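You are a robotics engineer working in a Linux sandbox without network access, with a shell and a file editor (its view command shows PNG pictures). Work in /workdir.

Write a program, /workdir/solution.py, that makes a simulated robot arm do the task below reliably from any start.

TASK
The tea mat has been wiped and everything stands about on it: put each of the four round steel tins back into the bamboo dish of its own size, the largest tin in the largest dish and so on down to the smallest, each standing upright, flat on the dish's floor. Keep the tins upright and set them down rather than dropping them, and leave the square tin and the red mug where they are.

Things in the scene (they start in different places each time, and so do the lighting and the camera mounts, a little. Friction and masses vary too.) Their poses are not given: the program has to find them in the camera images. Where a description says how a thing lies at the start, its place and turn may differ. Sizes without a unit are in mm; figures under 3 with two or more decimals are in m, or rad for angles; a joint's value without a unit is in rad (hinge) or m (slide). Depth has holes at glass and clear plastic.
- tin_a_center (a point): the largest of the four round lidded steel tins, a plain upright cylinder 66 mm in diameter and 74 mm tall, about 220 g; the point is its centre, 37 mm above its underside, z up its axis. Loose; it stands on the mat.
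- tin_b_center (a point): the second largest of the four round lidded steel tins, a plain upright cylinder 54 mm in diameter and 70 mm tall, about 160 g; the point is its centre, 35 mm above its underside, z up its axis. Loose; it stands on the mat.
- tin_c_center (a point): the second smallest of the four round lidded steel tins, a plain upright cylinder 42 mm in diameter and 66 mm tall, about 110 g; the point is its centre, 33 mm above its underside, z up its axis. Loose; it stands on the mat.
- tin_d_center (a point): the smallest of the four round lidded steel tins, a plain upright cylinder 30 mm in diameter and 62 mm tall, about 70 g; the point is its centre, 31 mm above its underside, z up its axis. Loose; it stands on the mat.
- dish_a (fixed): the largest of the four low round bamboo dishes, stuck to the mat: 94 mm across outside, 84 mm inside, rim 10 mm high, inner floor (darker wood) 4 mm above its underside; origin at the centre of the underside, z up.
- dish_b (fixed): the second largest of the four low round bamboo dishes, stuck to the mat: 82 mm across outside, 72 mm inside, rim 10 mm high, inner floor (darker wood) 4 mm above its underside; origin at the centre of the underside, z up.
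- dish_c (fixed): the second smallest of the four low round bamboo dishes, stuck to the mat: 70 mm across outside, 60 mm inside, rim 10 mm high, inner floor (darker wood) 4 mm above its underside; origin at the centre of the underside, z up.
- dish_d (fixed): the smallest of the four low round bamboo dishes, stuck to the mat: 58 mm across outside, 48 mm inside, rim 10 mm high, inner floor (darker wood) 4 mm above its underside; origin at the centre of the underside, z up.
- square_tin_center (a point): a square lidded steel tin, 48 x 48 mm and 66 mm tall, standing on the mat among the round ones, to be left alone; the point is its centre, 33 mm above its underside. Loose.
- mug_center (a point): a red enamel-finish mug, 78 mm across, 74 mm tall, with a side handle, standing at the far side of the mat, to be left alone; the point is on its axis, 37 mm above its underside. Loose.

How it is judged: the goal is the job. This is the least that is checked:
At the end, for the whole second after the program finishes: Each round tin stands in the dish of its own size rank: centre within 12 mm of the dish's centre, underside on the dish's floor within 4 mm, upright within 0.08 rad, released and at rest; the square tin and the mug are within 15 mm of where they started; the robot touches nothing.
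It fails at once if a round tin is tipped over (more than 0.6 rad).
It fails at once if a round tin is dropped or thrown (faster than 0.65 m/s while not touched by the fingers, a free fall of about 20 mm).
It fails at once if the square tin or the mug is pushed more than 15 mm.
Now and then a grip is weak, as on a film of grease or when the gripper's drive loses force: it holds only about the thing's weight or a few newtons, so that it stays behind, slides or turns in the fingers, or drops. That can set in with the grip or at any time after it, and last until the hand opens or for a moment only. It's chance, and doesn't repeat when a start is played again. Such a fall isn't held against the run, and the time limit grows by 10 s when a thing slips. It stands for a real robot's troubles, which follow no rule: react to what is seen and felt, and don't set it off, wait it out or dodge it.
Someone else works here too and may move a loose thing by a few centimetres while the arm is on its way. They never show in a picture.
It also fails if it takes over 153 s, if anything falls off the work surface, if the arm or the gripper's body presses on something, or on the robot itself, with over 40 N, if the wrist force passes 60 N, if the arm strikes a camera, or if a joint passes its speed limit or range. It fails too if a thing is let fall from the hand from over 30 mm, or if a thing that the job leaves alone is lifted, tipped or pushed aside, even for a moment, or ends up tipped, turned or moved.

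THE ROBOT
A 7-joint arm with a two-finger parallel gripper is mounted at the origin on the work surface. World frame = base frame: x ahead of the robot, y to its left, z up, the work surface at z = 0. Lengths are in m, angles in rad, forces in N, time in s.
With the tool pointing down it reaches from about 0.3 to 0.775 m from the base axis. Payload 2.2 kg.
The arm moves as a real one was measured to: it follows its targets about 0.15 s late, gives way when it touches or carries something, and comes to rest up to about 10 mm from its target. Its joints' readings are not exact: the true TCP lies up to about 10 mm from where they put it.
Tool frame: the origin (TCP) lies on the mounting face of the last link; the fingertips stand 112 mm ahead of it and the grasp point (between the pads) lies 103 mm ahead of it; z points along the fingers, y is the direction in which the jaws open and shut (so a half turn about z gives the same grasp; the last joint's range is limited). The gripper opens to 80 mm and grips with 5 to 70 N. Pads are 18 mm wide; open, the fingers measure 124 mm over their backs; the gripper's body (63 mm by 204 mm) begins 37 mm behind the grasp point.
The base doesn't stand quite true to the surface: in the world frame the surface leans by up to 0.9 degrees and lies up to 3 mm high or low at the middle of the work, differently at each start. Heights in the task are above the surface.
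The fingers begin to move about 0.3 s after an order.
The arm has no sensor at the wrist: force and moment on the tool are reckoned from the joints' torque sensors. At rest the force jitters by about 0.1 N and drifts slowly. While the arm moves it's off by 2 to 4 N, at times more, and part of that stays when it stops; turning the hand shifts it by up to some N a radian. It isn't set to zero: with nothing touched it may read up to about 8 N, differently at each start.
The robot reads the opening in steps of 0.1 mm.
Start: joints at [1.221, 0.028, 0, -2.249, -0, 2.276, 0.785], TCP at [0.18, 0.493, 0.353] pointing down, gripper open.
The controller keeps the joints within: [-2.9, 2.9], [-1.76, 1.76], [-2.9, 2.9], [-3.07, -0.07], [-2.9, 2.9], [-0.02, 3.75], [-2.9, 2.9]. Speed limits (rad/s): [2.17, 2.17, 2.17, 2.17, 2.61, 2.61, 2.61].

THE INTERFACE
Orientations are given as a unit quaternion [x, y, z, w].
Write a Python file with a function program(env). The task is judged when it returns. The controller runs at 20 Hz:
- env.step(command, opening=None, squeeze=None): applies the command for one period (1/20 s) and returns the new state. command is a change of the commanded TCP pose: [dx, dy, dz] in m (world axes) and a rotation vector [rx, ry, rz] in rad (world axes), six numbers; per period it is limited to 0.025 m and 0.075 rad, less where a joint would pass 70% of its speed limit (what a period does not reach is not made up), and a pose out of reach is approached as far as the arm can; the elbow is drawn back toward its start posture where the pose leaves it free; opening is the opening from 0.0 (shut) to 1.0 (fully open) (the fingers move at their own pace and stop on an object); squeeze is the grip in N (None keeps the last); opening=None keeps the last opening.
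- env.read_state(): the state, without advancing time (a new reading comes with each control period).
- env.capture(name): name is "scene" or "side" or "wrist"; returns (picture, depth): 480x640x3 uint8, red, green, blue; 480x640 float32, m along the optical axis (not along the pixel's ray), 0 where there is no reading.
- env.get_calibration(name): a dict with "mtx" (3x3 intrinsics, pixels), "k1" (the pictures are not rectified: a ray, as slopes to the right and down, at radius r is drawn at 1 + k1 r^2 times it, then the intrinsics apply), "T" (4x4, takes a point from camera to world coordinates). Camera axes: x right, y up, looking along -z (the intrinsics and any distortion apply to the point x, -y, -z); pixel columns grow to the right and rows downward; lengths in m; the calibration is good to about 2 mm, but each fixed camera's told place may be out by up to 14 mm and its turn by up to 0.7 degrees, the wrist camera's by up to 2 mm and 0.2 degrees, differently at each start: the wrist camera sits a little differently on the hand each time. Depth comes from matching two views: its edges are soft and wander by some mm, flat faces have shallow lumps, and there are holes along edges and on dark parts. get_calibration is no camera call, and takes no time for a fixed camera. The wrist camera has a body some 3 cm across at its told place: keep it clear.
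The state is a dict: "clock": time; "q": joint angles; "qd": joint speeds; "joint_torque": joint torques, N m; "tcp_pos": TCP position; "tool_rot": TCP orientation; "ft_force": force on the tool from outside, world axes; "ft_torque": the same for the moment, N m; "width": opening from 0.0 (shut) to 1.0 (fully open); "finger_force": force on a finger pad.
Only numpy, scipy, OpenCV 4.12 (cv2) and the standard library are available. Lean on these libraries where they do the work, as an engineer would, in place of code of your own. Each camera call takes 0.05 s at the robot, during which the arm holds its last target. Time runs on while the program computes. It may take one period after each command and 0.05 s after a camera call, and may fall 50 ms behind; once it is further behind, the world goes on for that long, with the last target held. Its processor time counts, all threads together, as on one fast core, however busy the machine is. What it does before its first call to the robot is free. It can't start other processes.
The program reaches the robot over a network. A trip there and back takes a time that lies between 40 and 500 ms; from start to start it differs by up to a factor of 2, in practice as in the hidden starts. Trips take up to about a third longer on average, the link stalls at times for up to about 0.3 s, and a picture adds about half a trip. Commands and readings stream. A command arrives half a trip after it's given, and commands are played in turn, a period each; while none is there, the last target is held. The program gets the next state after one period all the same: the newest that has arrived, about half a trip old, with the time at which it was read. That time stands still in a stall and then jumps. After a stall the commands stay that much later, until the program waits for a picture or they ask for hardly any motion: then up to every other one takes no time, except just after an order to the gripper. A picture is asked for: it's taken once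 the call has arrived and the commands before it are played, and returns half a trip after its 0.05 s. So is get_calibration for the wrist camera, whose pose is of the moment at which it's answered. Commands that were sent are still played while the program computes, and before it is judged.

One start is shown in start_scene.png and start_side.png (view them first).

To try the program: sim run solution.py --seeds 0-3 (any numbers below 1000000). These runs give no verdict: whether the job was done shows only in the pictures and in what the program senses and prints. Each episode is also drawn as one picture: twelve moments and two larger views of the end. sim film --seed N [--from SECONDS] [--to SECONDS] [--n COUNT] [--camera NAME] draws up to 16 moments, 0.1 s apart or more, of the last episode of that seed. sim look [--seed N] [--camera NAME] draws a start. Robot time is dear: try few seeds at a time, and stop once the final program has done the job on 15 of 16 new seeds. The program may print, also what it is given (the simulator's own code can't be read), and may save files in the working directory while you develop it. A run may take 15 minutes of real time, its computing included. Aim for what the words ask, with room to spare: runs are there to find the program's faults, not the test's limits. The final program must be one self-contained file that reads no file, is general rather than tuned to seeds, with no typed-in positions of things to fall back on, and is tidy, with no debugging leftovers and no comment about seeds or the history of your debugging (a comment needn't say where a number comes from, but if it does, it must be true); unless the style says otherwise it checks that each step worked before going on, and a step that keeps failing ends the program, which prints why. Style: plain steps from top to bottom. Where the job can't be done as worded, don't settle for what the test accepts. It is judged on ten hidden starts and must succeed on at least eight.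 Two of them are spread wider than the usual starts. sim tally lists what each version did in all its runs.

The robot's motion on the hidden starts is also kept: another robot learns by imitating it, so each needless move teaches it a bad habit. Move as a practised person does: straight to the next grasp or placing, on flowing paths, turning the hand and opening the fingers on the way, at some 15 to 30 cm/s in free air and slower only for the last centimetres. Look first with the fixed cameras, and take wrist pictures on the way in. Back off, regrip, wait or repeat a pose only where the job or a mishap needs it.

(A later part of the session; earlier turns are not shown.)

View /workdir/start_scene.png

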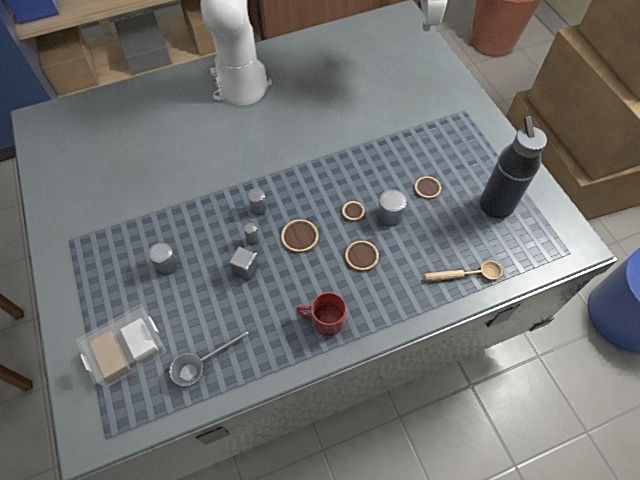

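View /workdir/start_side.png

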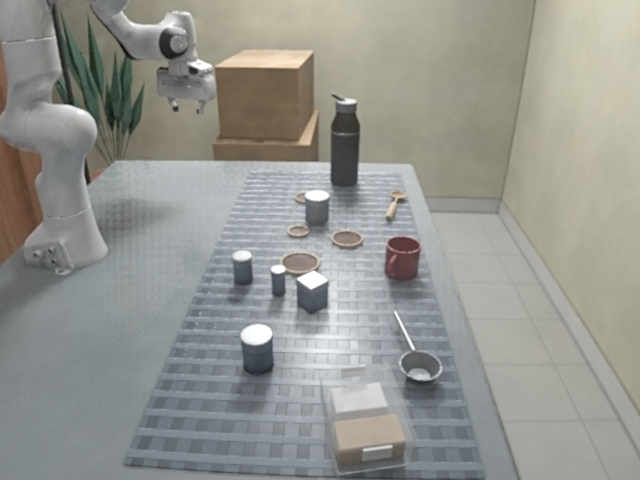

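```bash
cd /workdir; python3 - <<'E'
s=open('solution.py').read()
def rep(a,b):
    global s
    assert s.count(a)==1,a
    s=s.replace(a,b)
def between(a,b,new):
    global s
    i=s.index(a); j=s.index(b,i); s=s[:i]+new+s[j:]
between("def name_of_lid","def dish_from_close",'''def name_of_lid(diameter, height, roundness):
    name = min(TINS, key=lambda n: abs(TINS[n].diameter - diameter))
    if name == "b" and roundness < 0.9:
        name = "square"
    size = LIDS[name]
    most_raised = 0.004 if name == "square" else RIM_HEIGHT + 0.006
    fits = abs(diameter - size.diameter) < 0.005 and -0.003 < height - size.height < most_raised
    return name if fits and roundness > (0.79 if name == "square" else 0.86) else None


''')
between("    def update_from_afar","    def obstacles",'''    def update_from_afar(self, view, held=None):
        """Follow the tins that have moved in a scene picture, and return the names that it shows."""
        seen, strays = set(), []
        for lid in lids_from_afar(view):
            xy = lid.centre[:2] + self.shift
            nearest = min(self.tins, key=lambda n: distance(self.tins[n], xy))
            if distance(self.tins[nearest], xy) < MOVED:
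                seen.add(nearest)
            else:
                overlaps = distance(self.tins[nearest], xy) < FOOTPRINT[nearest] / 2 + 0.008
                strays.append((lid, xy, [nearest] if overlaps else list(TINS)))
        for lid, xy, names in strays:
            names = [n for n in names if n not in seen | {held} and lid.height > LIDS[n].height - 0.006
                     and abs(lid.diameter + LID_BEVEL - LIDS[n].diameter) < 0.008]
            if names:
                name = min(names, key=lambda n: distance(self.tins[n], xy))
                self.put(name, xy)
                seen.add(name)
        return seen

''')
rep('''        """Move to the goal over whatever stands in the way."""
        self.plan, self.trim = self.plan + self.trim, np.zeros(6)
''','''        """Move to the goal over whatever stands in the way."""
        self.drop_trim()
''')
rep('''    def travel(self''','''    def drop_trim(self):
        """Sag differs from place to place; any trim beyond it is motion that the controller cut short."""
        sag = np.clip(self.trim, -MOST_SAG, MOST_SAG)
        self.plan, self.trim = self.plan + sag, self.trim - sag

    def travel(self''')
rep("# Shoulder, elbow and wrist joint","MOST_SAG = np.array([0.006, 0.006, 0.006, 0.03, 0.03, 0.03])\n# Shoulder, elbow and wrist joint")
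rep("    grip = arm.plan + arm.trim\n","    arm.drop_trim()\n    grip = arm.plan\n")
rep('''        """Move to the goal over whatever stands in the way."""
        self.drop_trim()
''','''        """Move to the goal over whatever stands in the way."""
        self.drop_trim()
''')
between("def check_grip","def grasp(",'''def check_grip(arm, name):
    """Wait for the fingers to close, and see that they have the tin between them."""
    touching = arm.wait_until(lambda: arm.state["finger_force"] > 2.0 or has_lost(arm, name), 1.6)
    if not touching or abs(arm.gap() - TINS[name].diameter) > 0.004 or arm.measured()[2] > arm.plan[2] + 0.008:
        raise Mishap(f"the fingers did not close on tin {name}")


''')
rep('''        raise Mishap(f"the fingers met something''','''        arm.set_opening(opening_for(name))
        arm.rise_to(lined_up[2])
        raise Mishap(f"the fingers met something''')
rep('f"tin {name} is nowhere to be seen standing"','f"tin {name} is nowhere to be seen upright; it may have tipped over"')
rep('f"could not line up with tin {name}"','f"could not line up with tin {name}; it may have tipped over"')
rep('''            things.update_from_close(arm.look(), name)
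            things.update_from_afar(scene.look())
''','''            if things.update_from_close(arm.look(), name) is None:
                things.placed.discard(name)
            things.update_from_afar(scene.look())
''')
open('solution.py','w').write(s)
E
cat -n solution.py | sed -n 1,420p
```

```bash
cd /workdir; cat -n solution.py | sed -n 420,900p
```

```bash
cd /workdir; cat > sp.py <<'E'
from ov import *
steps,pics,cal,ev,mount=load(sys.argv[1])
st=sorted({s['clock']:s for s in [x[2] for x in steps]+[p[2] for p in pics]}.items())
t=np.array([a for a,_ in st]); g=np.array([s['tcp_pos']+R.from_quat(s['tool_rot']).apply([0,0,.103]) for _,s in st]); w=np.array([s['width'] for _,s in st])
v=np.linalg.norm(g[2:]-g[:-2],axis=1)/(t[2:]-t[:-2])
im=np.full((620,1900,3),255,np.uint8); X=lambda t:(t*48+20).astype(int)
for k in range(4): cv2.line(im,(0,300-k*70),(1900,300-k*70),(220,220,220))
cv2.polylines(im,[np.c_[X(t[1:-1]),300-v*700].astype(np.int32)],False,(200,0,0))
cv2.polylines(im,[np.c_[X(t),620-g[:,2]*1200].astype(np.int32)],False,(0,0,200))
cv2.polylines(im,[np.c_[X(t),400-w*80].astype(np.int32)],False,(0,150,0))
cv2.imwrite('pics/sp.png',im)
mx=[]
import glob
for f in glob.glob('data/r_*'):
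    steps,pics,cal,ev,mount=load(f[7:-4]); E=[e for e in ev if e[0] not in('is_seated','tin_in_hand')]
    for a,b in zip(E,E[1:]):
        if a[0]=='grasp': mx.append(max(s[2]['ft_force'][2] for s in steps[a[2]:pics[a[3]][3]])-pics[a[3]-1][2]['ft_force'][2])
print(np.sort(mx)[-8:],len(mx))
E
python3 sp.py 1171679
```

View /workdir/pics/sp.png

```text
     1	"""Put each of the four round tins into the bamboo dish of its size.
     2	
     3	The scene camera maps the mat. Then, for each tin: move over it, look with the wrist camera,
     4	grasp it, carry it over its dish, look again, set it down by touch and let go.
     5	Lengths are in metres. Positions of the hand are those of the grasp point between the pads.
     6	"""
     7	import itertools
     8	from collections import namedtuple
     9	
    10	import cv2
    11	import numpy as np
    12	from scipy.optimize import least_squares, linear_sum_assignment
    13	from scipy.spatial.transform import Rotation
    14	
    15	# The things. A lid's size is the diameter of a circle of the same area.
    16	Size = namedtuple("Size", "diameter height")
    17	TINS = {"a": Size(0.066, 0.074), "b": Size(0.054, 0.070),
    18	        "c": Size(0.042, 0.066), "d": Size(0.030, 0.062)}
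    19	SQUARE_SIDE = 0.048
    20	LIDS = {**TINS, "square": Size(SQUARE_SIDE * 2 / np.sqrt(np.pi), 0.066)}
    21	FOOTPRINT = {**{name: size.diameter for name, size in TINS.items()}, "square": SQUARE_SIDE * np.sqrt(2)}
    22	SOFT_EDGE = 0.003            # the depth's soft edge adds to a lid on the camera's side
    23	LID_BEVEL = 0.0015           # a lid's flat top is this much narrower than the tin
    24	DISHES = {"a": 0.094, "b": 0.082, "c": 0.070, "d": 0.058}
    25	RIM_WIDTH, RIM_HEIGHT, FLOOR_HEIGHT = 0.005, 0.010, 0.004
    26	MUG_HEIGHT = 0.074
    27	
    28	# The robot.
    29	PERIOD = 0.05
    30	REACH = (0.28, 0.80)
    31	TCP_TO_GRASP = np.array([0.0, 0.0, 0.103])
    32	FULL_OPENING = 0.080
    33	SQUEEZE = 35.0
    34	YAW_RANGE = (-1.7, 2.6)      # about the direction from the base, within the last joint's range
    35	MOST_SAG = np.array([0.006, 0.006, 0.006, 0.03, 0.03, 0.03])
    36	# Shoulder, elbow and wrist joint, which move the hand in the arm's upright plane.
    37	LINKS = np.array([0.333j, 0.0825 + 0.316j, -0.0825 + 0.384j])       # outward + upward * j
    38	JOINT_FRICTION = np.array([0.8, 0.7, 0.75])
    39	JOINT_STIFFNESS = np.diag([30.0, 25.0, 25.0])
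    40	HAND_STIFFNESS = np.diag([750.0, 750.0, 15.0])                      # outward, upward, pitch
    41	
    42	# The motion.
    43	FREE_SPEED, LIFT_SPEED, NEAR_SPEED, TOUCH_SPEED, TURN_SPEED = 0.28, 0.20, 0.14, 0.04, 1.1
    44	SMOOTHING = 8                # periods over which starts, stops and corners are rounded
    45	LOOK_HEIGHT = 0.112          # of the open hand above the mat, for the picture of a tin
    46	CARRY_HEIGHT = 0.050         # of a held tin's underside, where nothing stands in the way
    47	HOVER_HEIGHT = 0.030         # of a held tin's underside, for the picture of its dish
    48	ARCH = 0.025                 # a move passes this much higher than it ends
    49	SIDE_MARGIN, TOP_MARGIN = 0.045, 0.030
    50	MAT_DOUBT = 0.015            # the mat may lie this high until the wrist camera has seen it
    51	MOVED = 0.016                # a tin found this far from its mapped place has been moved
    52	TALL = 0.100                 # anything higher is no tin
    53	TRIES = 4
    54	
    55	UP = np.array([0.0, 0.0, 1.0])
    56	Lid = namedtuple("Lid", "name centre axis diameter height")
    57	Outline = namedtuple("Outline", "centroid diameter centre span")
    58	
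    59	
    60	class Mishap(Exception):
    61	    """A step did not work; the tin is not in the hand and can be tried again."""
    62	
    63	
    64	class GiveUp(Exception):
    65	    """A step keeps failing; the program ends."""
    66	
    67	
    68	def distance(a, b):
    69	    """Distance seen from above."""
    70	    return np.linalg.norm(np.asarray(a)[..., :2] - np.asarray(b)[..., :2], axis=-1)
    71	
    72	
    73	def turn_between(a, b):
    74	    """The smallest rotation that takes direction a to direction b."""
    75	    return Rotation.align_vectors([b], [a])[0]
    76	
    77	
    78	# ---------------------------------------------------------------- seeing
    79	
    80	class Plane:
    81	    """A roughly level plane z = a x + b y + c."""
    82	
    83	    def __init__(self, a, b, c):
    84	        self.slope, self.offset = np.array([a, b]), c
    85	        self.normal = np.array([-a, -b, 1.0]) / np.sqrt(a * a + b * b + 1.0)
    86	
    87	    def z(self, xy):
    88	        return np.asarray(xy)[..., :2] @ self.slope + self.offset
    89	
    90	    def above(self, xy, height):
    91	        return np.array([xy[0], xy[1], self.z(xy) + height])
    92	
    93	    @classmethod
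    94	    def fit(cls, points):
    95	        """Fit to the greater part of the points, leaving out those that stand off it."""
    96	        points = points.astype(float)
    97	        terms = np.c_[points[:, :2], np.ones(len(points))]
    98	        error = np.abs(points[:, 2] - np.median(points[:, 2]))
    99	        for _ in range(8):
   100	            keep = error <= np.percentile(error, 60)
   101	            solution = np.linalg.lstsq(terms[keep], points[keep, 2], rcond=None)[0]
   102	            error = np.abs(terms @ solution - points[:, 2])
   103	        return cls(*solution)
   104	
   105	
   106	class Camera:
   107	    def __init__(self, env, name, stride):
   108	        self.env, self.name, self.stride = env, name, stride
   109	        calibration = env.get_calibration(name)
   110	        self.pose = np.asarray(calibration["T"])
   111	        rows, columns = np.mgrid[0:480:stride, 0:640:stride]
   112	        pixels = np.stack([columns, rows], -1).reshape(-1, 1, 2).astype(np.float32)
   113	        slopes = cv2.undistortPoints(pixels, np.asarray(calibration["mtx"]),
   114	                                     np.array([calibration["k1"], 0.0, 0.0, 0.0]))[:, 0]
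   115	        self.rays = np.c_[slopes[:, 0], -slopes[:, 1], -np.ones(len(slopes))].astype(np.float32)
   116	
   117	    def capture(self):
   118	        picture, depth = self.env.capture(self.name)
   119	        return picture[::self.stride, ::self.stride], depth[::self.stride, ::self.stride]
   120	
   121	    def look(self):
   122	        return View(*self.capture(), self.rays, self.pose)
   123	
   124	
   125	class View:
   126	    """One picture as points in the world, each with its height above the mat and its colour."""
   127	
   128	    def __init__(self, picture, depth, rays, pose):
   129	        self.origin, self.picture, self.depth = pose[:3, 3], picture, depth
   130	        self.rays = rays @ pose[:3, :3].T.astype(np.float32)
   131	        points = self.rays * depth.reshape(-1, 1) + self.origin.astype(np.float32)
   132	        radius = np.hypot(points[:, 0], points[:, 1])
   133	        near = np.flatnonzero((depth.ravel() > 0) & (points[:, 0] > 0.2) & (points[:, 2] > -0.06)
   134	                              & (radius < REACH[1] + 0.15))
   135	        self.pixels, self.points, radius = near, points[near], radius[near]
   136	        ground = np.flatnonzero((self.points[:, 2] < 0.045) & (radius > REACH[0]) & (radius < REACH[1]))
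   137	        if len(ground) < 500:
   138	            raise GiveUp("the camera does not see the mat")
   139	        ground = ground[::len(ground) // 2000 + 1]
   140	        self.mat = Plane.fit(self.points[ground])
   141	        self.height = self.points[:, 2] - self.mat.z(self.points)
   142	        red, green, blue = cv2.split(picture.astype(np.float32))
   143	        self.redness = ((red > 1.3 * green + 5.0) & (green - blue < 0.25 * (red - green))).astype(np.uint8)
   144	        self.red = self.redness.ravel()[near] > 0
   145	        warmth = (red - blue).ravel()[near]
   146	        self.warmth = warmth - np.median(warmth[ground])
   147	
   148	    def meet(self, rays, plane, height=0.0):
   149	        """Where rays meet a plane, seen from above: steadier than the points' own depth."""
   150	        drop = plane.z(self.origin) + height - self.origin[2]
   151	        return self.origin[:2] + rays[:, :2] * (drop / (rays[:, 2] - rays[:, :2] @ plane.slope))[:, None]
   152	
   153	
   154	def patches(index, xy, cell=0.003):
   155	    """Split the indexed points into the solid patches that they form seen from above."""
   156	    if len(index) == 0:
   157	        return []
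   158	    cells = tuple(((xy - xy.min(0)) / cell).astype(int).T + 3)
   159	    grid = np.zeros((cells[0].max() + 4, cells[1].max() + 4), np.uint8)
   160	    grid[cells] = 1
   161	    for operation in (cv2.MORPH_CLOSE, cv2.MORPH_OPEN):
   162	        grid = cv2.morphologyEx(grid, operation, np.ones((3, 3), np.uint8))
   163	    count, labels = cv2.connectedComponents(grid)
   164	    labels = labels[cells]
   165	    return [index[labels == k] for k in range(1, count) if np.sum(labels == k) >= 25]
   166	
   167	
   168	def outline(xy):
   169	    """Centroid, diameter by area, and the enclosing circle of the points' convex hull."""
   170	    hull = cv2.convexHull((1000 * xy).astype(np.float32))
   171	    moments = cv2.moments(hull)
   172	    area = max(moments["m00"], 1e-6)
   173	    centre, radius = cv2.minEnclosingCircle(hull)
   174	    return Outline(np.array([moments["m10"], moments["m01"]]) / area / 1000,
   175	                   np.sqrt(4 * area / np.pi) / 1000, np.array(centre) / 1000, 2 * radius / 1000)
   176	
   177	
   178	def lids_from_afar(view):
   179	    """The tops of the things that are about as tall as a tin, in a scene picture."""
   180	    index = np.flatnonzero((view.height > 0.046) & (view.height < TALL))
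   181	    lids = []
   182	    for patch in patches(index, view.points[index, :2]):
   183	        height = np.percentile(view.height[patch], 75)
   184	        if view.height[patch].max() > TALL - 0.005 or view.red[patch].mean() > 0.3:
   185	            continue
   186	        top = view.points[patch[view.height[patch] > height - 0.014]]
   187	        shape = outline(view.meet(top - view.origin, view.mat, height))
   188	        if shape.diameter > 0.018 and np.linalg.norm(shape.centroid) < REACH[1]:
   189	            lids.append(Lid(None, view.mat.above(shape.centroid, height), UP, shape.diameter, height))
   190	    return lids
   191	
   192	
   193	def squareness(view, lid):
   194	    """How much better the picture's edges round a lid fit the square tin than the round one of like size."""
   195	    toward = (lid.centre - view.origin) / np.linalg.norm(lid.centre - view.origin)
   196	    index = np.flatnonzero(view.rays @ toward > np.cos(0.035) * np.linalg.norm(view.rays, axis=1))
   197	    light = np.log(view.picture.astype(np.float32) + 20.0)
   198	    slopes = [cv2.Sobel(light, -1, *order).reshape(-1, 3)[index] for order in ((1, 0), (0, 1))]
   199	    edges = np.sqrt(np.hypot(*slopes).max(1))
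   200	    shifts = np.linspace(-0.006, 0.006, 7)
   201	    offsets = (view.meet(view.rays[index], view.mat, lid.height) - lid.centre[:2]) @ [1, 1j]
   202	    offsets = (offsets - (shifts[:, None] + 1j * shifts).reshape(-1, 1)).astype(np.complex64)
   203	    turned = offsets * np.exp(1j * np.arange(10, dtype=np.float32) * np.pi / 20)[:, None, None]
   204	
   205	    def fit(off_outline):
   206	        weights = np.maximum(1.0 - np.abs(off_outline) / 0.0027, 0.0)
   207	        return np.max(weights @ edges / weights.sum(-1))
   208	
   209	    return (fit(np.maximum(np.abs(turned.real), np.abs(turned.imag)) - SQUARE_SIDE / 2)
   210	            / fit(np.abs(offsets) - TINS["b"].diameter / 2))
   211	
   212	
   213	def match_rims(xy, values, cell):
   214	    """On a grid seen from above: for each dish, how well a rim of high values fits; and the grid's places."""
   215	    corner = xy.min(0)
   216	    cells = np.round((xy - corner) / cell).astype(int)
   217	    shape = cells.max(0) + 1
   218	    flat = np.ravel_multi_index(cells.T, shape)
   219	    total, count = (cv2.GaussianBlur(np.bincount(flat, w, shape.prod()).reshape(shape).astype(np.float32), (3, 3), 0)
   220	                    for w in (values, None))
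   221	    picture = total / np.maximum(count, 0.1)
   222	    steps = np.arange(-round(0.056 / cell), round(0.056 / cell) + 1) * cell
   223	    scores = []
   224	    for diameter in DISHES.values():
   225	        outside = np.hypot(*np.meshgrid(steps, steps)) - diameter / 2
   226	        rim, mat = (np.exp(-((outside - middle) / 0.003) ** 2) for middle in (-RIM_WIDTH / 2, RIM_WIDTH))
   227	        scores.append(cv2.filter2D(picture, -1, rim / rim.sum() - mat / mat.sum(), borderType=cv2.BORDER_CONSTANT))
   228	    return np.array(scores), corner + cell * np.moveaxis(np.indices(shape), 0, -1)
   229	
   230	
   231	def dishes_from_afar(view):
   232	    """The places of the four dishes, by name, from the warm colour of their rims in a scene picture."""
   233	    low = (view.height < 0.025) & ~view.red
   234	    scores, places = match_rims(view.meet(view.points[low] - view.origin, view.mat, RIM_HEIGHT), view.warmth[low], 0.0025)
   235	    best = scores.max(0) * (np.linalg.norm(places, axis=-1) < REACH[1])
   236	    centres, fits = [], []
   237	    for _ in DISHES:
   238	        peak = np.unravel_index(np.argmax(best), best.shape)
   239	        if best[peak] < 10.0:
   240	            raise Mishap(f"the scene camera shows only {len(centres)} dishes")
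   241	        away = distance(places, places[peak])
   242	        centres.append(places[peak])
   243	        fits.append(scores[:, away < 0.004].max(1) / best[peak])
   244	        best[away < DISHES["d"]] = 0.0
   245	    return {name: centres[k] for name, k in zip(DISHES, linear_sum_assignment(np.transpose(fits), maximize=True)[1])}
   246	
   247	
   248	def clutter_from_afar(view, hand):
   249	    """The mug, the clear plastic box and the tall things, as posts [x, y, radius, height]."""
   250	    mug = cv2.morphologyEx(view.redness, cv2.MORPH_OPEN, np.ones((3, 3), np.uint8))
   251	    clear_plastic = cv2.erode((view.depth == 0).astype(np.uint8), np.ones((9, 9), np.uint8))
   252	    xy = np.vstack([view.meet(view.rays[mug.ravel() > 0], view.mat, MUG_HEIGHT - 0.01),
   253	                    view.meet(view.rays[clear_plastic.ravel() > 0], view.mat, MUG_HEIGHT / 2)])
   254	    cells = np.unique(np.round(xy[np.linalg.norm(xy, axis=1) < REACH[1] + 0.1] / 0.012), axis=0) * 0.012
   255	    posts = [[*cell, 0.004, MUG_HEIGHT] for cell in cells]
   256	    index = np.flatnonzero((view.height > TALL) & (distance(view.points, hand) > 0.2))
   257	    for patch in patches(index, view.points[index, :2], cell=0.005):
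   258	        xy = view.points[patch, :2] - view.origin[:2]
   259	        along = xy.mean(0) / np.linalg.norm(xy.mean(0))
   260	        across = np.array([-along[1], along[0]])
   261	        left, right = np.percentile(xy @ across, [1, 99])
   262	        radius = (right - left) / 2
   263	        centre = view.origin[:2] + along * (np.percentile(xy @ along, 2) + radius) + across * (left + right) / 2
   264	        posts.append([*centre, radius + 0.004, view.height[patch].max() + 0.02])
   265	    return np.reshape(posts, (-1, 4))
   266	
   267	
   268	def lids_from_close(view):
   269	    """The lids in a wrist picture; those that it does not show whole have no name."""
   270	    hand = np.zeros(view.depth.shape, np.uint8)
   271	    hand.flat[view.pixels[view.height > TALL]] = 1
   272	    at_edge = cv2.dilate(hand, np.ones((11, 11), np.uint8), borderType=cv2.BORDER_CONSTANT, borderValue=1)
   273	    index = np.flatnonzero((view.height > 0.046) & (view.height < TALL))
   274	    lids = []
   275	    for patch in patches(index, view.points[index, :2]):
   276	        top = patch[view.height[patch] > np.percentile(view.height[patch], 75) - 0.012]
   277	        if len(top) < 100 or view.red[top].mean() > 0.3:
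   278	            continue
   279	        plane = Plane.fit(view.points[top[::len(top) // 500 + 1]])
   280	        top = patch[np.abs(view.points[patch, 2] - plane.z(view.points[patch])) < 0.003]
   281	        top = max(patches(top, view.points[top, :2], cell=0.0015), key=len, default=[])
   282	        if len(top) < 100 or plane.normal[2] < 0.85:
   283	            continue
   284	        shape = outline(view.meet(view.points[top] - view.origin, plane))
   285	        ray = plane.above(shape.centroid, 0.0) - view.origin
   286	        xy = shape.centroid + SOFT_EDGE * ray[:2] / abs(ray[2])
   287	        diameter, height = shape.diameter + LID_BEVEL, plane.z(xy) - view.mat.z(xy)
   288	        roundness = shape.diameter / shape.span
   289	        whole = roundness > 0.93 or not at_edge.flat[view.pixels[top]].any()
   290	        name = name_of_lid(diameter, height, roundness) if whole else None
   291	        lids.append(Lid(name, plane.above(xy, 0.0), plane.normal, diameter, height))
   292	    return lids
   293	
   294	
   295	def name_of_lid(diameter, height, roundness):
   296	    name = min(TINS, key=lambda n: abs(TINS[n].diameter - diameter))
   297	    if name == "b" and roundness < 0.9:
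   298	        name = "square"
   299	    size = LIDS[name]
   300	    most_raised = 0.004 if name == "square" else RIM_HEIGHT + 0.006
   301	    fits = abs(diameter - size.diameter) < 0.005 and -0.003 < height - size.height < most_raised
   302	    return name if fits and roundness > (0.79 if name == "square" else 0.86) else None
   303	
   304	
   305	def dish_from_close(view, near):
   306	    """The dish at about this place in a wrist picture, by its raised rim: its name and the centre of its floor."""
   307	    index = np.flatnonzero((distance(view.points, near) < 0.09) & (view.height < RIM_HEIGHT + 0.004))
   308	    if len(index) < 500:
   309	        return None, None
   310	    xy, height = view.points[index, :2].astype(float), view.height[index]
   311	    on_rim = height > RIM_HEIGHT - 0.002
   312	    scores, places = match_rims(xy, on_rim, 0.002)
   313	    scores *= distance(places, near) < 0.045
   314	    size, *peak = np.unravel_index(np.argmax(scores), scores.shape)
   315	    if scores.max() < 0.15:
   316	        return None, None
   317	    centre, radius = places[tuple(peak)], (list(DISHES.values())[size] - RIM_WIDTH) / 2
   318	    rim = xy[on_rim & (np.abs(distance(xy, centre) - radius) < 0.006)]
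   319	    *centre, radius = least_squares(lambda c: distance(rim, c) - c[2], [*centre, radius],
   320	                                    loss="soft_l1", f_scale=0.003, x_scale=0.01).x
   321	    name = min(DISHES, key=lambda n: abs(DISHES[n] - RIM_WIDTH - 2 * radius))
   322	    floor = height[~on_rim & (distance(xy, centre) < radius - RIM_WIDTH)]
   323	    if len(floor) < 30 or np.median(floor) < FLOOR_HEIGHT / 2:
   324	        return None, None
   325	    return name, view.mat.above(centre, np.median(floor))
   326	
   327	
   328	def tin_in_hand(view, name, point, rotation):
   329	    """The centre of the held tin's underside and its upward axis, both in the hand's frame."""
   330	    radius, height = TINS[name].diameter / 2, TINS[name].height
   331	    cloud = view.points[(view.height > RIM_HEIGHT + 0.006) & (distance(view.points, point) < 0.08)]
   332	    cloud = rotation.apply(cloud[::4] - point, inverse=True)
   333	    cloud = cloud[(np.abs(cloud[:, 1]) < radius - 0.003) & (np.abs(cloud[:, 0]) < radius + 0.018)
   334	                  & (cloud[:, 2] < height)]
   335	    if len(cloud) < 60:
   336	        return None
   337	    cloud = cloud[::len(cloud) // 500 + 1]
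   338	
   339	    def misfit(pose):
   340	        offset = cloud - pose[:3]
   341	        down = offset @ [np.sin(pose[3]), 0.0, np.cos(pose[3])]
   342	        return np.maximum(np.sqrt(np.sum(offset ** 2, axis=1) - down ** 2 + 1e-12) - radius, -down)
   343	
   344	    fit = least_squares(misfit, [0.0, 0.0, np.percentile(cloud[:, 2], 15), 0.0], loss="soft_l1",
   345	                        f_scale=0.0005, x_scale=[0.01, 0.01, 0.01, 0.3], max_nfev=30)
   346	    if np.median(np.abs(fit.fun)) > 0.002:
   347	        return None
   348	    down = np.array([np.sin(fit.x[3]), 0.0, np.cos(fit.x[3])])
   349	    return fit.x[:3] + height * down, -down
   350	
   351	
   352	class Map:
   353	    """Where the things stand. It starts from the scene camera and is moved to agree with the arm."""
   354	
   355	    def __init__(self, view, hand):
   356	        lids = lids_from_afar(view)
   357	        if len(lids) < len(LIDS):
   358	            raise Mishap(f"the scene camera shows only {len(lids)} tins")
   359	        misfit = [[((lid.diameter + LID_BEVEL - size.diameter) / 0.003) ** 2
   360	                   + ((lid.height - size.height) / 0.0015) ** 2 for lid in lids] for size in LIDS.values()]
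   361	        lids = {name: lids[k] for name, k in zip(LIDS, linear_sum_assignment(misfit)[1])}
   362	        lids["b"], lids["square"] = sorted((lids["b"], lids["square"]), key=lambda lid: squareness(view, lid))
   363	        self.tins = {name: lid.centre[:2] for name, lid in lids.items()}
   364	        self.dishes = dishes_from_afar(view)
   365	        self.clutter = clutter_from_afar(view, hand)
   366	        self.mat = Plane(0.0, 0.0, MAT_DOUBT)
   367	        self.shift, self.aligned = np.zeros(2), False
   368	        self.placed = set()
   369	
   370	    def align(self, change):
   371	        """Move the whole map by what the wrist camera found it to be out."""
   372	        self.shift, self.aligned = self.shift + change, True
   373	        self.clutter[:, :2] += change
   374	        for places in (self.tins, self.dishes):
   375	            for name in places:
   376	                places[name] = places[name] + change
   377	
   378	    def put(self, name, xy):
   379	        self.tins[name] = xy
   380	        if name in self.placed and distance(xy, self.dishes[name]) > MOVED:
   381	            self.placed.remove(name)
   382	
   383	    def update_from_close(self, view, wanted):
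   384	        """Take in a wrist picture, and return the wanted tin's lid if it is seen whole."""
   385	        self.mat = view.mat
   386	        lids = lids_from_close(view)
   387	        whole = {lid.name: lid for lid in lids if lid.name is not None}
   388	        for name, lid in whole.items():
   389	            swap_if_mistaken(self.tins, name, lid.centre)
   390	        changes = [lid.centre[:2] - self.tins[name] for name, lid in whole.items()]
   391	        changes = [c for c in changes if np.linalg.norm(c) < (MOVED if self.aligned else 0.03)]
   392	        if changes:
   393	            self.align(np.median(changes, axis=0))
   394	        for name, lid in whole.items():
   395	            self.put(name, lid.centre[:2])
   396	        if wanted not in whole:
   397	            posts = self.obstacles(but=wanted)
   398	            strays = [lid.centre[:2] for lid in lids if np.all(distance(posts, lid.centre) > posts[:, 2] + 0.015)]
   399	            if strays:
   400	                self.put(wanted, min(strays, key=lambda xy: distance(xy, self.tins[wanted])))
   401	        return whole.get(wanted)
   402	
   403	    def update_from_afar(self, view, held=None):
   404	        """Follow the tins that have moved in a scene picture, and return the names that it shows."""
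   405	        seen, strays = set(), []
   406	        for lid in lids_from_afar(view):
   407	            xy = lid.centre[:2] + self.shift
   408	            nearest = min(self.tins, key=lambda n: distance(self.tins[n], xy))
   409	            if distance(self.tins[nearest], xy) < MOVED:
   410	                seen.add(nearest)
   411	            else:
   412	                overlaps = distance(self.tins[nearest], xy) < FOOTPRINT[nearest] / 2 + 0.008
   413	                strays.append((lid, xy, [nearest] if overlaps else list(TINS)))
   414	        for lid, xy, names in strays:
   415	            names = [n for n in names if n not in seen | {held} and lid.height > LIDS[n].height - 0.006
   416	                     and abs(lid.diameter + LID_BEVEL - LIDS[n].diameter) < 0.008]
   417	            if names:
   418	                name = min(names, key=lambda n: distance(self.tins[n], xy))
   419	                self.put(name, xy)
   420	                seen.add(name)
```

```text
   420	                seen.add(name)
   421	        return seen
   422	
   423	    def obstacles(self, but=None):
   424	        """Posts [x, y, radius, height] that the hand has to miss."""
   425	        tins = [[*xy, FOOTPRINT[name] / 2, LIDS[name].height + FLOOR_HEIGHT * (name in self.placed)]
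   426	                for name, xy in self.tins.items() if name != but]
   427	        return np.vstack([tins, self.clutter])
   428	
   429	
   430	def swap_if_mistaken(places, name, xy):
   431	    """The thing called name was seen at xy; if the map has another there, it had the two mixed up."""
   432	    other = min(places, key=lambda n: distance(places[n], xy))
   433	    if distance(places[other], xy) < 0.025:
   434	        places[name], places[other] = places[other], places[name]
   435	
   436	
   437	# ---------------------------------------------------------------- moving
   438	# A pose is [x, y, z, yaw, lean about x, lean about y] of the hand, which points down.
   439	
   440	def rotation_of(pose):
   441	    return Rotation.from_rotvec([pose[4], pose[5], 0.0]) * Rotation.from_euler("xz", [np.pi, pose[3]])
   442	
   443	
   444	def lean_of(axis):
   445	    """The lean that takes the vertical to this upward axis."""
   446	    return turn_between(UP, axis).as_rotvec()[:2]
   447	
   448	
   449	def raised(pose, height):
   450	    return pose + [0.0, 0.0, height, 0.0, 0.0, 0.0]
   451	
   452	
   453	class Arm:
   454	    def __init__(self, env):
   455	        self.env = env
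   456	        asked = env.read_state()["clock"]
   457	        self.camera = Camera(env, "wrist", stride=2)
   458	        self.state = env.read_state()
   459	        self.lag = int(np.clip((self.state["clock"] - asked + 0.25) / PERIOD, 7, 15))
   460	        self.mount = np.linalg.inv(self.flange()) @ self.camera.pose
   461	        self.plan = np.array([0.0, 0.0, 0.0, self.state["q"][0], 0.0, 0.0])
   462	        self.plan = self.measured()
   463	        self.trim = np.zeros(6)         # added to the plan to make up for the arm's sag and friction
   464	        self.sliding = np.zeros(3)      # the way each joint last moved, from -1 to 1
   465	        self.lead = np.zeros(3)
   466	        self.sent = self.state["tcp_pos"], Rotation.from_quat(self.state["tool_rot"])
   467	        self.opening = FULL_OPENING
   468	
   469	    def flange(self):
   470	        pose = np.eye(4)
   471	        pose[:3, :3] = Rotation.from_quat(self.state["tool_rot"]).as_matrix()
   472	        pose[:3, 3] = self.state["tcp_pos"]
   473	        return pose
   474	
   475	    def measured(self):
   476	        flange = self.flange()
   477	        lean = lean_of(-flange[:3, 2])
   478	        ahead = Rotation.from_rotvec([*lean, 0.0]).apply(flange[:3, 0], inverse=True)
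   479	        turn = (np.arctan2(ahead[1], ahead[0]) - self.plan[3] + np.pi) % (2 * np.pi) - np.pi
   480	        return np.r_[flange[:3, 3] + flange[:3, :3] @ TCP_TO_GRASP, self.plan[3] + turn, lean]
   481	
   482	    def gap(self):
   483	        return self.state["width"] * FULL_OPENING
   484	
   485	    def push(self):
   486	        return self.state["ft_force"][2]
   487	
   488	    def friction_lead(self, change):
   489	        """How far the target has to run ahead of the hand to overcome the joints' friction."""
   490	        q, tcp = self.state["q"], self.state["tcp_pos"]
   491	        x, y = self.plan[:2] / np.linalg.norm(self.plan[:2])
   492	        in_plane = np.array([[x, y, 0, 0, 0, 0], [0, 0, 1, 0, 0, 0], [0, 0, 0, 0, -y, x]])
   493	        to_grasp = np.array([[1, 0, -TCP_TO_GRASP[2]], [0, 1, 0], [0, 0, 1]])
   494	        joints = np.cumsum(LINKS * np.exp(-1j * np.array([0.0, q[1], q[1] - q[3]])))
   495	        levers = np.hypot(tcp[0], tcp[1]) + 1j * tcp[2] - joints
   496	        jacobian = np.array([levers.imag, -levers.real, np.ones(3)])
   497	        turns = np.linalg.solve(to_grasp @ jacobian, in_plane @ change)
   498	        turns[1] = -turns[0]            # the elbow comes to rest against its friction as the shoulder does
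   499	        self.sliding = np.clip(self.sliding + turns / 0.006, -1.0, 1.0)
   500	        stiffness = jacobian.T @ HAND_STIFFNESS @ jacobian + JOINT_STIFFNESS
   501	        lead = to_grasp @ jacobian @ np.linalg.solve(stiffness, JOINT_FRICTION * self.sliding)
   502	        self.lead += 0.6 * (lead - self.lead)
   503	        return self.lead @ in_plane
   504	
   505	    def step(self, pose=None):
   506	        """One period toward this pose, or of holding still."""
   507	        pose = self.plan if pose is None else pose
   508	        target = pose + self.trim + self.friction_lead(pose - self.plan)
   509	        self.plan = pose
   510	        rotation = rotation_of(target)
   511	        position = target[:3] - rotation.apply(TCP_TO_GRASP)
   512	        command = np.r_[position - self.sent[0], (rotation * self.sent[1].inv()).as_rotvec()]
   513	        self.sent = position, rotation
   514	        self.state = self.env.step(command, self.opening / FULL_OPENING, SQUEEZE)
   515	
   516	    def follow(self, poses, speeds, alarm=None, opening=None, open_at=0.5):
   517	        """Flow through the poses with rounded corners, ordering the opening at that share of the time.
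   518	
   519	        Brakes and returns False if alarm() comes true.
   520	        """
   521	        poses = np.vstack([self.plan, poses])
   522	        legs = np.diff(poses, axis=0)
   523	        times = np.r_[0.0, np.cumsum(np.maximum(np.linalg.norm(legs[:, :3], axis=1) / speeds,
   524	                                                np.linalg.norm(legs[:, 3:], axis=1) / TURN_SPEED) + 1e-6)]
   525	        window = np.hanning(SMOOTHING + 2)[1:-1]
   526	        ticks = np.arange(2 - SMOOTHING, np.ceil(times[-1] / PERIOD) + SMOOTHING) * PERIOD
   527	        path = np.array([np.convolve(np.interp(ticks, times, column), window / window.sum(), "valid")
   528	                         for column in poses.T]).T
   529	        for k, pose in enumerate(path):
   530	            if opening is not None and k >= open_at * len(path):
   531	                self.opening = opening
   532	            velocity = pose - self.plan
   533	            self.step(pose)
   534	            if alarm is not None and alarm():
   535	                for share in (0.75, 0.5, 0.25):
   536	                    self.step(self.plan + share * velocity)
   537	                return False
   538	        return True
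   539	
   540	    def drop_trim(self):
   541	        """Sag differs from place to place; any trim beyond it is motion that the controller cut short."""
   542	        sag = np.clip(self.trim, -MOST_SAG, MOST_SAG)
   543	        self.plan, self.trim = self.plan + sag, self.trim - sag
   544	
   545	    def travel(self, goal, parts, things, least_height, but=None, **options):
   546	        """Move to the goal over whatever stands in the way."""
   547	        self.drop_trim()
   548	        return self.follow(*route(self.plan, goal, parts, things.obstacles(but), things.mat, least_height), **options)
   549	
   550	    def wait_until(self, done, seconds):
   551	        self.state = self.env.read_state()
   552	        for _ in range(round(seconds / PERIOD)):
   553	            if done():
   554	                return True
   555	            self.step()
   556	        return done()
   557	
   558	    def set_opening(self, opening):
   559	        self.opening = opening
   560	        self.step()
   561	
   562	    def rise_to(self, z):
   563	        if z > self.plan[2]:
   564	            self.follow([np.r_[self.plan[:2], z, self.plan[3:]]], FREE_SPEED)
   565	
   566	    def view(self):
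   567	        """A wrist picture, placed by the arm's pose."""
   568	        picture, depth = self.camera.capture()
   569	        self.state = self.env.read_state()
   570	        return View(picture, depth, self.camera.rays, self.flange() @ self.mount)
   571	
   572	    def look(self):
   573	        """A wrist picture at the end of a move in free air; the plan goes on from where the hand is."""
   574	        for _ in range(2):
   575	            self.step()
   576	        view = self.view()
   577	        here = self.measured()
   578	        self.trim += self.plan - here
   579	        self.plan = here
   580	        return view
   581	
   582	
   583	def hand_parts(opening, held=None):
   584	    """Rounded boxes: centre ahead, half length, half width, rounding, underside above the grasp point."""
   585	    parts = [[0.0, 0.011, opening / 2 + 0.022, 0.0, -0.009],    # fingers
   586	             [0.0, 0.032, 0.102, 0.0, 0.037],                   # gripper body
   587	             [0.07, 0.035, 0.03, 0.0, 0.060],                   # wrist camera
   588	             [0.0, 0.0, 0.0, 0.06, 0.095]]                      # wrist
   589	    if held is not None:
   590	        parts.append([0.0, 0.0, 0.0, TINS[held].diameter / 2, -grasp_height(held)])
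   591	    return np.array(parts)
   592	
   593	
   594	def side_gaps(xy, yaw, parts, posts):
   595	    """Gaps seen from above, for each place of the hand, each of its parts and each post."""
   596	    offset = posts[None, :, :2] - xy[:, None, :]
   597	    cos, sin = np.cos(yaw)[:, None], np.sin(yaw)[:, None]
   598	    ahead = (offset[..., 0] * cos + offset[..., 1] * sin)[:, None, :]
   599	    aside = (offset[..., 1] * cos - offset[..., 0] * sin)[:, None, :]
   600	    centre, length, width, rounding = parts.T[:4, None, :, None]
   601	    return np.hypot(np.maximum(np.abs(ahead - centre) - length, 0.0),
   602	                    np.maximum(np.abs(aside) - width, 0.0)) - rounding - posts[:, 2]
   603	
   604	
   605	def room_at(xy, height, yaws, parts, posts):
   606	    """For each yaw, the least room between the hand and the posts."""
   607	    over = height + parts[:, 4, None] - posts[:, 3]
   608	    gaps = side_gaps(np.tile(xy[:2], (len(yaws), 1)), yaws, parts, posts)
   609	    return np.maximum(gaps, 2 * over).min(axis=(1, 2))
   610	
   611	
   612	def best_yaw(xy, height, present, parts, posts, lean=UP):
   613	    """A yaw that leaves room and needs little turning; a leaning tin is taken across its lean."""
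   614	    outward = np.arctan2(xy[1], xy[0])
   615	    yaws = outward + np.arange(*YAW_RANGE, 0.08)
   616	    tight = np.maximum(0.025 - room_at(xy, height, yaws, parts, posts), 0.0)
   617	    askew = lean[1] * np.cos(yaws) - lean[0] * np.sin(yaws)
   618	    cost = (tight / 0.01) ** 2 + 0.3 * (yaws - outward) ** 2 + 0.4 * (yaws - present) ** 2 + (askew / 0.06) ** 2
   619	    return yaws[np.argmin(cost)]
   620	
   621	
   622	def route(start, goal, parts, posts, mat, least_height):
   623	    """Poses and speeds for a straight move seen from above, arched like a taut string over the posts."""
   624	    shares = np.linspace(0.0, 1.0, 25)
   625	    poses = start + shares[:, None] * (goal - start)
   626	    gaps = side_gaps(poses[:, :2], poses[:, 3], parts, posts)
   627	    margin = np.clip(np.minimum(gaps[0], gaps[-1]) - 0.003, 0.018, SIDE_MARGIN)
   628	    needed = np.where(gaps < margin, posts[:, 3] + TOP_MARGIN - parts[:, 4, None], least_height)
   629	    poses[:, 2] = mat.z(poses) + np.maximum(needed.max(axis=(1, 2)), least_height)
   630	    poses[0, 2], poses[-1, 2] = max(poses[0, 2], start[2]), max(poses[-1, 2], goal[2] + ARCH)
   631	    corners = [0]
   632	    while corners[-1] < len(shares) - 1:
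   633	        k = corners[-1]
   634	        corners.append(k + 1 + np.argmax((poses[k + 1:, 2] - poses[k, 2]) / (shares[k + 1:] - shares[k])))
   635	    speeds = np.r_[LIFT_SPEED, np.full(len(corners) - 1, FREE_SPEED), NEAR_SPEED, TOUCH_SPEED]
   636	    return np.vstack([poses[corners], raised(goal, 0.006), goal]), speeds
   637	
   638	
   639	# ---------------------------------------------------------------- the steps of the job
   640	
   641	def grasp_height(name):
   642	    """Above the tin's underside: well below the lid, yet with the gripper's body over the other tins."""
   643	    return max(TINS[name].height - 0.022, 0.048)
   644	
   645	
   646	def opening_for(name):
   647	    return min(TINS[name].diameter + 0.030, FULL_OPENING)
   648	
   649	
   650	def map_the_mat(scene, arm):
   651	    for _ in range(TRIES):
   652	        try:
   653	            return Map(scene.look(), arm.plan)
   654	        except Mishap as mishap:
   655	            reason = mishap
   656	    raise GiveUp(reason)
   657	
   658	
   659	def next_tin(arm, things):
   660	    """The first tin of the order that makes the shortest way."""
   661	    def way(order):
   662	        ends = [arm.plan] + [things.dishes[name] for name in order]
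   663	        return sum(distance(end, things.tins[name]) for end, name in zip(ends, order))
   664	
   665	    return min(itertools.permutations(sorted(set(TINS) - things.placed)), key=way)[0]
   666	
   667	
   668	def search_for(arm, scene, things, name):
   669	    """Find a tin that is not under the hand; if the arm hides it, draw the arm back."""
   670	    if name in things.update_from_afar(scene.look()):
   671	        return
   672	    xy = arm.plan[:2] * (REACH[0] + 0.07) / np.linalg.norm(arm.plan[:2])
   673	    back = np.r_[things.mat.above(xy, 0.2), np.arctan2(xy[1], xy[0]), 0.0, 0.0]
   674	    arm.travel(back, hand_parts(FULL_OPENING), things, LOOK_HEIGHT)
   675	    if things.update_from_close(arm.look(), name) is None and name not in things.update_from_afar(scene.look()):
   676	        raise GiveUp(f"tin {name} is nowhere to be seen upright; it may have tipped over")
   677	
   678	
   679	def reach_over(arm, scene, things, name):
   680	    """Bring the open hand over the tin. Returns its lid as the wrist camera sees it, and the picture."""
   681	    parts, height, lean = hand_parts(opening_for(name)), grasp_height(name), UP
   682	    for _ in range(TRIES):
   683	        xy = things.tins[name]
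   684	        yaw = best_yaw(xy, height, arm.plan[3], parts, things.obstacles(but=name), lean)
   685	        goal = np.r_[things.mat.above(xy, LOOK_HEIGHT), yaw, lean_of(things.mat.normal)]
   686	        arm.travel(goal, hand_parts(FULL_OPENING), things, LOOK_HEIGHT, opening=opening_for(name))
   687	        view = arm.look()
   688	        lid = things.update_from_close(view, name)
   689	        if lid is None:
   690	            if distance(things.tins[name], xy) < MOVED:
   691	                search_for(arm, scene, things, name)
   692	            continue
   693	        lean = turn_between(things.mat.normal, UP).apply(lid.axis)
   694	        posts = things.obstacles(but=name)
   695	        better = best_yaw(lid.centre, height, arm.plan[3], parts, posts, lean)
   696	        room, better_room = room_at(lid.centre, height, np.array([arm.plan[3], better]), parts, posts)
   697	        askew = abs(rotation_of(arm.plan).apply([0.0, 1.0, 0.0]) @ lid.axis)
   698	        if distance(lid.centre, arm.plan) < 0.04 and askew < 0.1 and room > min(0.008, better_room - 0.004):
   699	            return lid, view
   700	    raise GiveUp(f"could not line up with tin {name}; it may have tipped over")
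   701	
   702	
   703	def stands_in_dish(view, name, lid):
   704	    underside = lid.centre - TINS[name].height * lid.axis
   705	    dish, floor = dish_from_close(view, underside)
   706	    return dish == name and is_seated(underside, lid.axis, floor, view.mat)
   707	
   708	
   709	def is_seated(underside, axis, floor, mat):
   710	    return distance(underside, floor) < 0.008 and abs(underside[2] - floor[2]) < 0.003 and axis @ mat.normal > np.cos(0.06)
   711	
   712	
   713	def has_lost(arm, name):
   714	    return arm.gap() < TINS[name].diameter - 0.006
   715	
   716	
   717	def check_held(arm, name):
   718	    if has_lost(arm, name):
   719	        raise Mishap(f"tin {name} slipped out of the fingers")
   720	
   721	
   722	def grips_firmly(arm):
   723	    return arm.state["finger_force"] > 0.8 * SQUEEZE
   724	
   725	
   726	def open_fingers(arm, name):
   727	    arm.set_opening(opening_for(name))
   728	    if not arm.wait_until(lambda: arm.gap() > TINS[name].diameter + 0.004, 2.0):
   729	        raise GiveUp("the gripper does not open")
   730	
   731	
   732	def check_grip(arm, name):
   733	    """Wait for the fingers to close, and see that they have the tin between them."""
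   734	    touching = arm.wait_until(lambda: arm.state["finger_force"] > 2.0 or has_lost(arm, name), 1.6)
   735	    if not touching or abs(arm.gap() - TINS[name].diameter) > 0.004 or arm.measured()[2] > arm.plan[2] + 0.008:
   736	        raise Mishap(f"the fingers did not close on tin {name}")
   737	
   738	
   739	def grasp(arm, scene, things, name, lid):
   740	    """Go down round the tin and grip it."""
   741	    if not arm.wait_until(lambda: arm.gap() > opening_for(name) - 0.010, 1.5):
   742	        raise GiveUp("the gripper does not open")
   743	    point = lid.centre - (TINS[name].height - grasp_height(name)) * lid.axis
   744	    goal = np.r_[point, arm.plan[3], lean_of(things.mat.normal)]
   745	    lined_up = np.r_[point[:2], min(arm.plan[2], lid.centre[2] + 0.028), goal[3:]]
   746	    free = arm.push()
   747	    if not arm.follow([lined_up, goal], NEAR_SPEED, alarm=lambda: arm.push() > free + 9.0, opening=0.0, open_at=0.85):
   748	        arm.set_opening(opening_for(name))
   749	        arm.rise_to(lined_up[2])
   750	        raise Mishap(f"the fingers met something on the way down to tin {name}")
   751	    things.update_from_afar(scene.look(), held=name)     # while the fingers close
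   752	    check_grip(arm, name)
   753	
   754	
   755	def carry(arm, things, name, alarm=lambda: False):
   756	    """Bring the held tin over its dish. Returns False if alarm() stopped the move."""
   757	    xy, height = things.dishes[name], grasp_height(name)
   758	    yaw = best_yaw(xy, height + FLOOR_HEIGHT, arm.plan[3], hand_parts(opening_for(name)), things.obstacles(but=name))
   759	    goal = np.r_[things.mat.above(xy, height + HOVER_HEIGHT), yaw, lean_of(things.mat.normal)]
   760	    arrived = arm.travel(goal, hand_parts(TINS[name].diameter, held=name), things, height + CARRY_HEIGHT, but=name,
   761	                         alarm=lambda: has_lost(arm, name) or alarm())
   762	    if not arrived:
   763	        arm.wait_until(lambda: has_lost(arm, name), arm.lag * PERIOD)
   764	    check_held(arm, name)
   765	    return arrived
   766	
   767	
   768	def lift_and_carry(arm, things, name):
   769	    """Carry the tin off; if the grip is felt to weaken during the lift, put it back and grip anew."""
   770	    arm.drop_trim()
   771	    grip = arm.plan
   772	    for _ in range(TRIES):
   773	        if carry(arm, things, name, alarm=lambda: not grips_firmly(arm) and distance(arm.plan, grip) < 0.005):
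   774	            return
   775	        if grips_firmly(arm):
   776	            continue
   777	        print(f"the grip on tin {name} went weak; gripping anew")
   778	        lower(arm, name, [raised(grip, 0.008), grip], [NEAR_SPEED, TOUCH_SPEED])
   779	        open_fingers(arm, name)
   780	        arm.set_opening(0.0)
   781	        check_grip(arm, name)
   782	    raise GiveUp(f"the grip on tin {name} keeps failing")
   783	
   784	
   785	def lower(arm, name, poses, speeds):
   786	    """Go down with the tin, stopping early if it bears on something."""
   787	    free = arm.push()
   788	    arm.follow(poses, speeds, alarm=lambda: arm.push() > free + 8.0 or has_lost(arm, name))
   789	    check_held(arm, name)
   790	
   791	
   792	def touch_down(arm, name, goal):
   793	    """Lower the tin over the rim and onto the floor. True if it is felt to stop at the floor's height."""
   794	    free = arm.push()
   795	    over_rim = raised(goal, max(RIM_HEIGHT + 0.004, arm.plan[2] - goal[2] - 0.006))
   796	    clear = raised(arm.plan, max(over_rim[2] - arm.plan[2], 0.0))
   797	    lower(arm, name, [clear, over_rim, raised(goal, 0.005), raised(goal, -0.005)], [NEAR_SPEED, 0.08, 0.08, TOUCH_SPEED])
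   798	    for k in range(arm.lag + 8):
   799	        check_held(arm, name)
   800	        z = arm.measured()[2]
   801	        held_up = np.abs(arm.state["qd"][[1, 3]]).max() < 0.015 and z > arm.plan[2] + 0.0025
   802	        if z < goal[2] + 0.003 and (held_up or arm.push() > free + 3.0):
   803	            return True
   804	        if arm.push() > free + 6.0:
   805	            break
   806	        arm.step(raised(arm.plan, -0.0008 if k >= arm.lag else 0.0))
   807	    arm.rise_to(goal[2] + HOVER_HEIGHT)
   808	    return False
   809	
   810	
   811	def set_down(arm, things, name):
   812	    """Look at the held tin and its dish, and stand the one in the middle of the other."""
   813	    for _ in range(TRIES):
   814	        view = arm.look()
   815	        check_held(arm, name)
   816	        things.mat = view.mat
   817	        point, rotation = arm.plan[:3], rotation_of(arm.plan)
   818	        held = tin_in_hand(view, name, point, rotation)
   819	        dish, floor = dish_from_close(view, point)
   820	        if dish is not None:
   821	            swap_if_mistaken(things.dishes, dish, floor)
   822	            things.align(floor[:2] - things.dishes[dish])
   823	        if held is None or dish != name:
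   824	            carry(arm, things, name)
   825	            continue
   826	        underside, axis = held
   827	        if is_seated(point + rotation.apply(underside), rotation.apply(axis), floor, view.mat):
   828	            return
   829	        upright = turn_between(rotation.apply(axis), view.mat.normal) * rotation
   830	        if touch_down(arm, name, np.r_[floor - upright.apply(underside), arm.plan[3], lean_of(upright.apply(-UP))]):
   831	            return
   832	    raise GiveUp(f"tin {name} could not be set down in its dish")
   833	
   834	
   835	def let_go(arm, things, name):
   836	    """Open the fingers, and meanwhile check that the tin stands on the floor of its dish."""
   837	    arm.set_opening(opening_for(name))
   838	    view = arm.view()
   839	    here = arm.measured()
   840	    rotation = rotation_of(here)
   841	    held = tin_in_hand(view, name, here[:3], rotation)
   842	    dish, floor = dish_from_close(view, here)
   843	    things.put(name, here[:2])
   844	    open_fingers(arm, name)
   845	    if held is None or dish != name or not is_seated(here[:3] + rotation.apply(held[0]),
   846	                                                     rotation.apply(held[1]), floor, view.mat):
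   847	        raise Mishap(f"tin {name} was not seen to stand in its dish")
   848	
   849	
   850	def recover(arm, scene, things, name):
   851	    """After a mishap: free the tin if it is between the fingers, and note where it now stands."""
   852	    things.put(name, arm.measured()[:2])
   853	    if not has_lost(arm, name):
   854	        open_fingers(arm, name)
   855	    things.update_from_afar(scene.look())
   856	
   857	
   858	def put_away(arm, scene, things, name):
   859	    for _ in range(TRIES):
   860	        lid, view = reach_over(arm, scene, things, name)
   861	        if stands_in_dish(view, name, lid):
   862	            return
   863	        try:
   864	            grasp(arm, scene, things, name, lid)
   865	            lift_and_carry(arm, things, name)
   866	            set_down(arm, things, name)
   867	            let_go(arm, things, name)
   868	            return
   869	        except Mishap as mishap:
   870	            print(f"{mishap}; trying again")
   871	            recover(arm, scene, things, name)
   872	    raise GiveUp(f"tin {name} failed {TRIES} times")
   873	
   874	
   875	def put_tins_away(env):
   876	    scene = Camera(env, "scene", stride=1)
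   877	    arm = Arm(env)
   878	    things = map_the_mat(scene, arm)
   879	    for _ in range(2 * len(TINS)):
   880	        name = next_tin(arm, things)
   881	        put_away(arm, scene, things, name)
   882	        things.placed.add(name)
   883	        print(f"tin {name} stands in its dish")
   884	        if len(things.placed) == len(TINS):
   885	            arm.rise_to(things.mat.z(arm.plan) + LOOK_HEIGHT + ARCH)
   886	            if things.update_from_close(arm.look(), name) is None:
   887	                things.placed.discard(name)
   888	            things.update_from_afar(scene.look())
   889	        if len(things.placed) == len(TINS):
   890	            return
   891	    raise GiveUp("the tins do not stay in their dishes")
   892	
   893	
   894	def program(env):
   895	    try:
   896	        put_tins_away(env)
   897	        print("done: all four tins stand in their dishes")
   898	    except GiveUp as reason:
   899	        print(f"stopped: {reason}")
```

```text
[1.9632 2.132  2.3318 2.362  2.4229 2.4438 2.53   2.9953] 16
```

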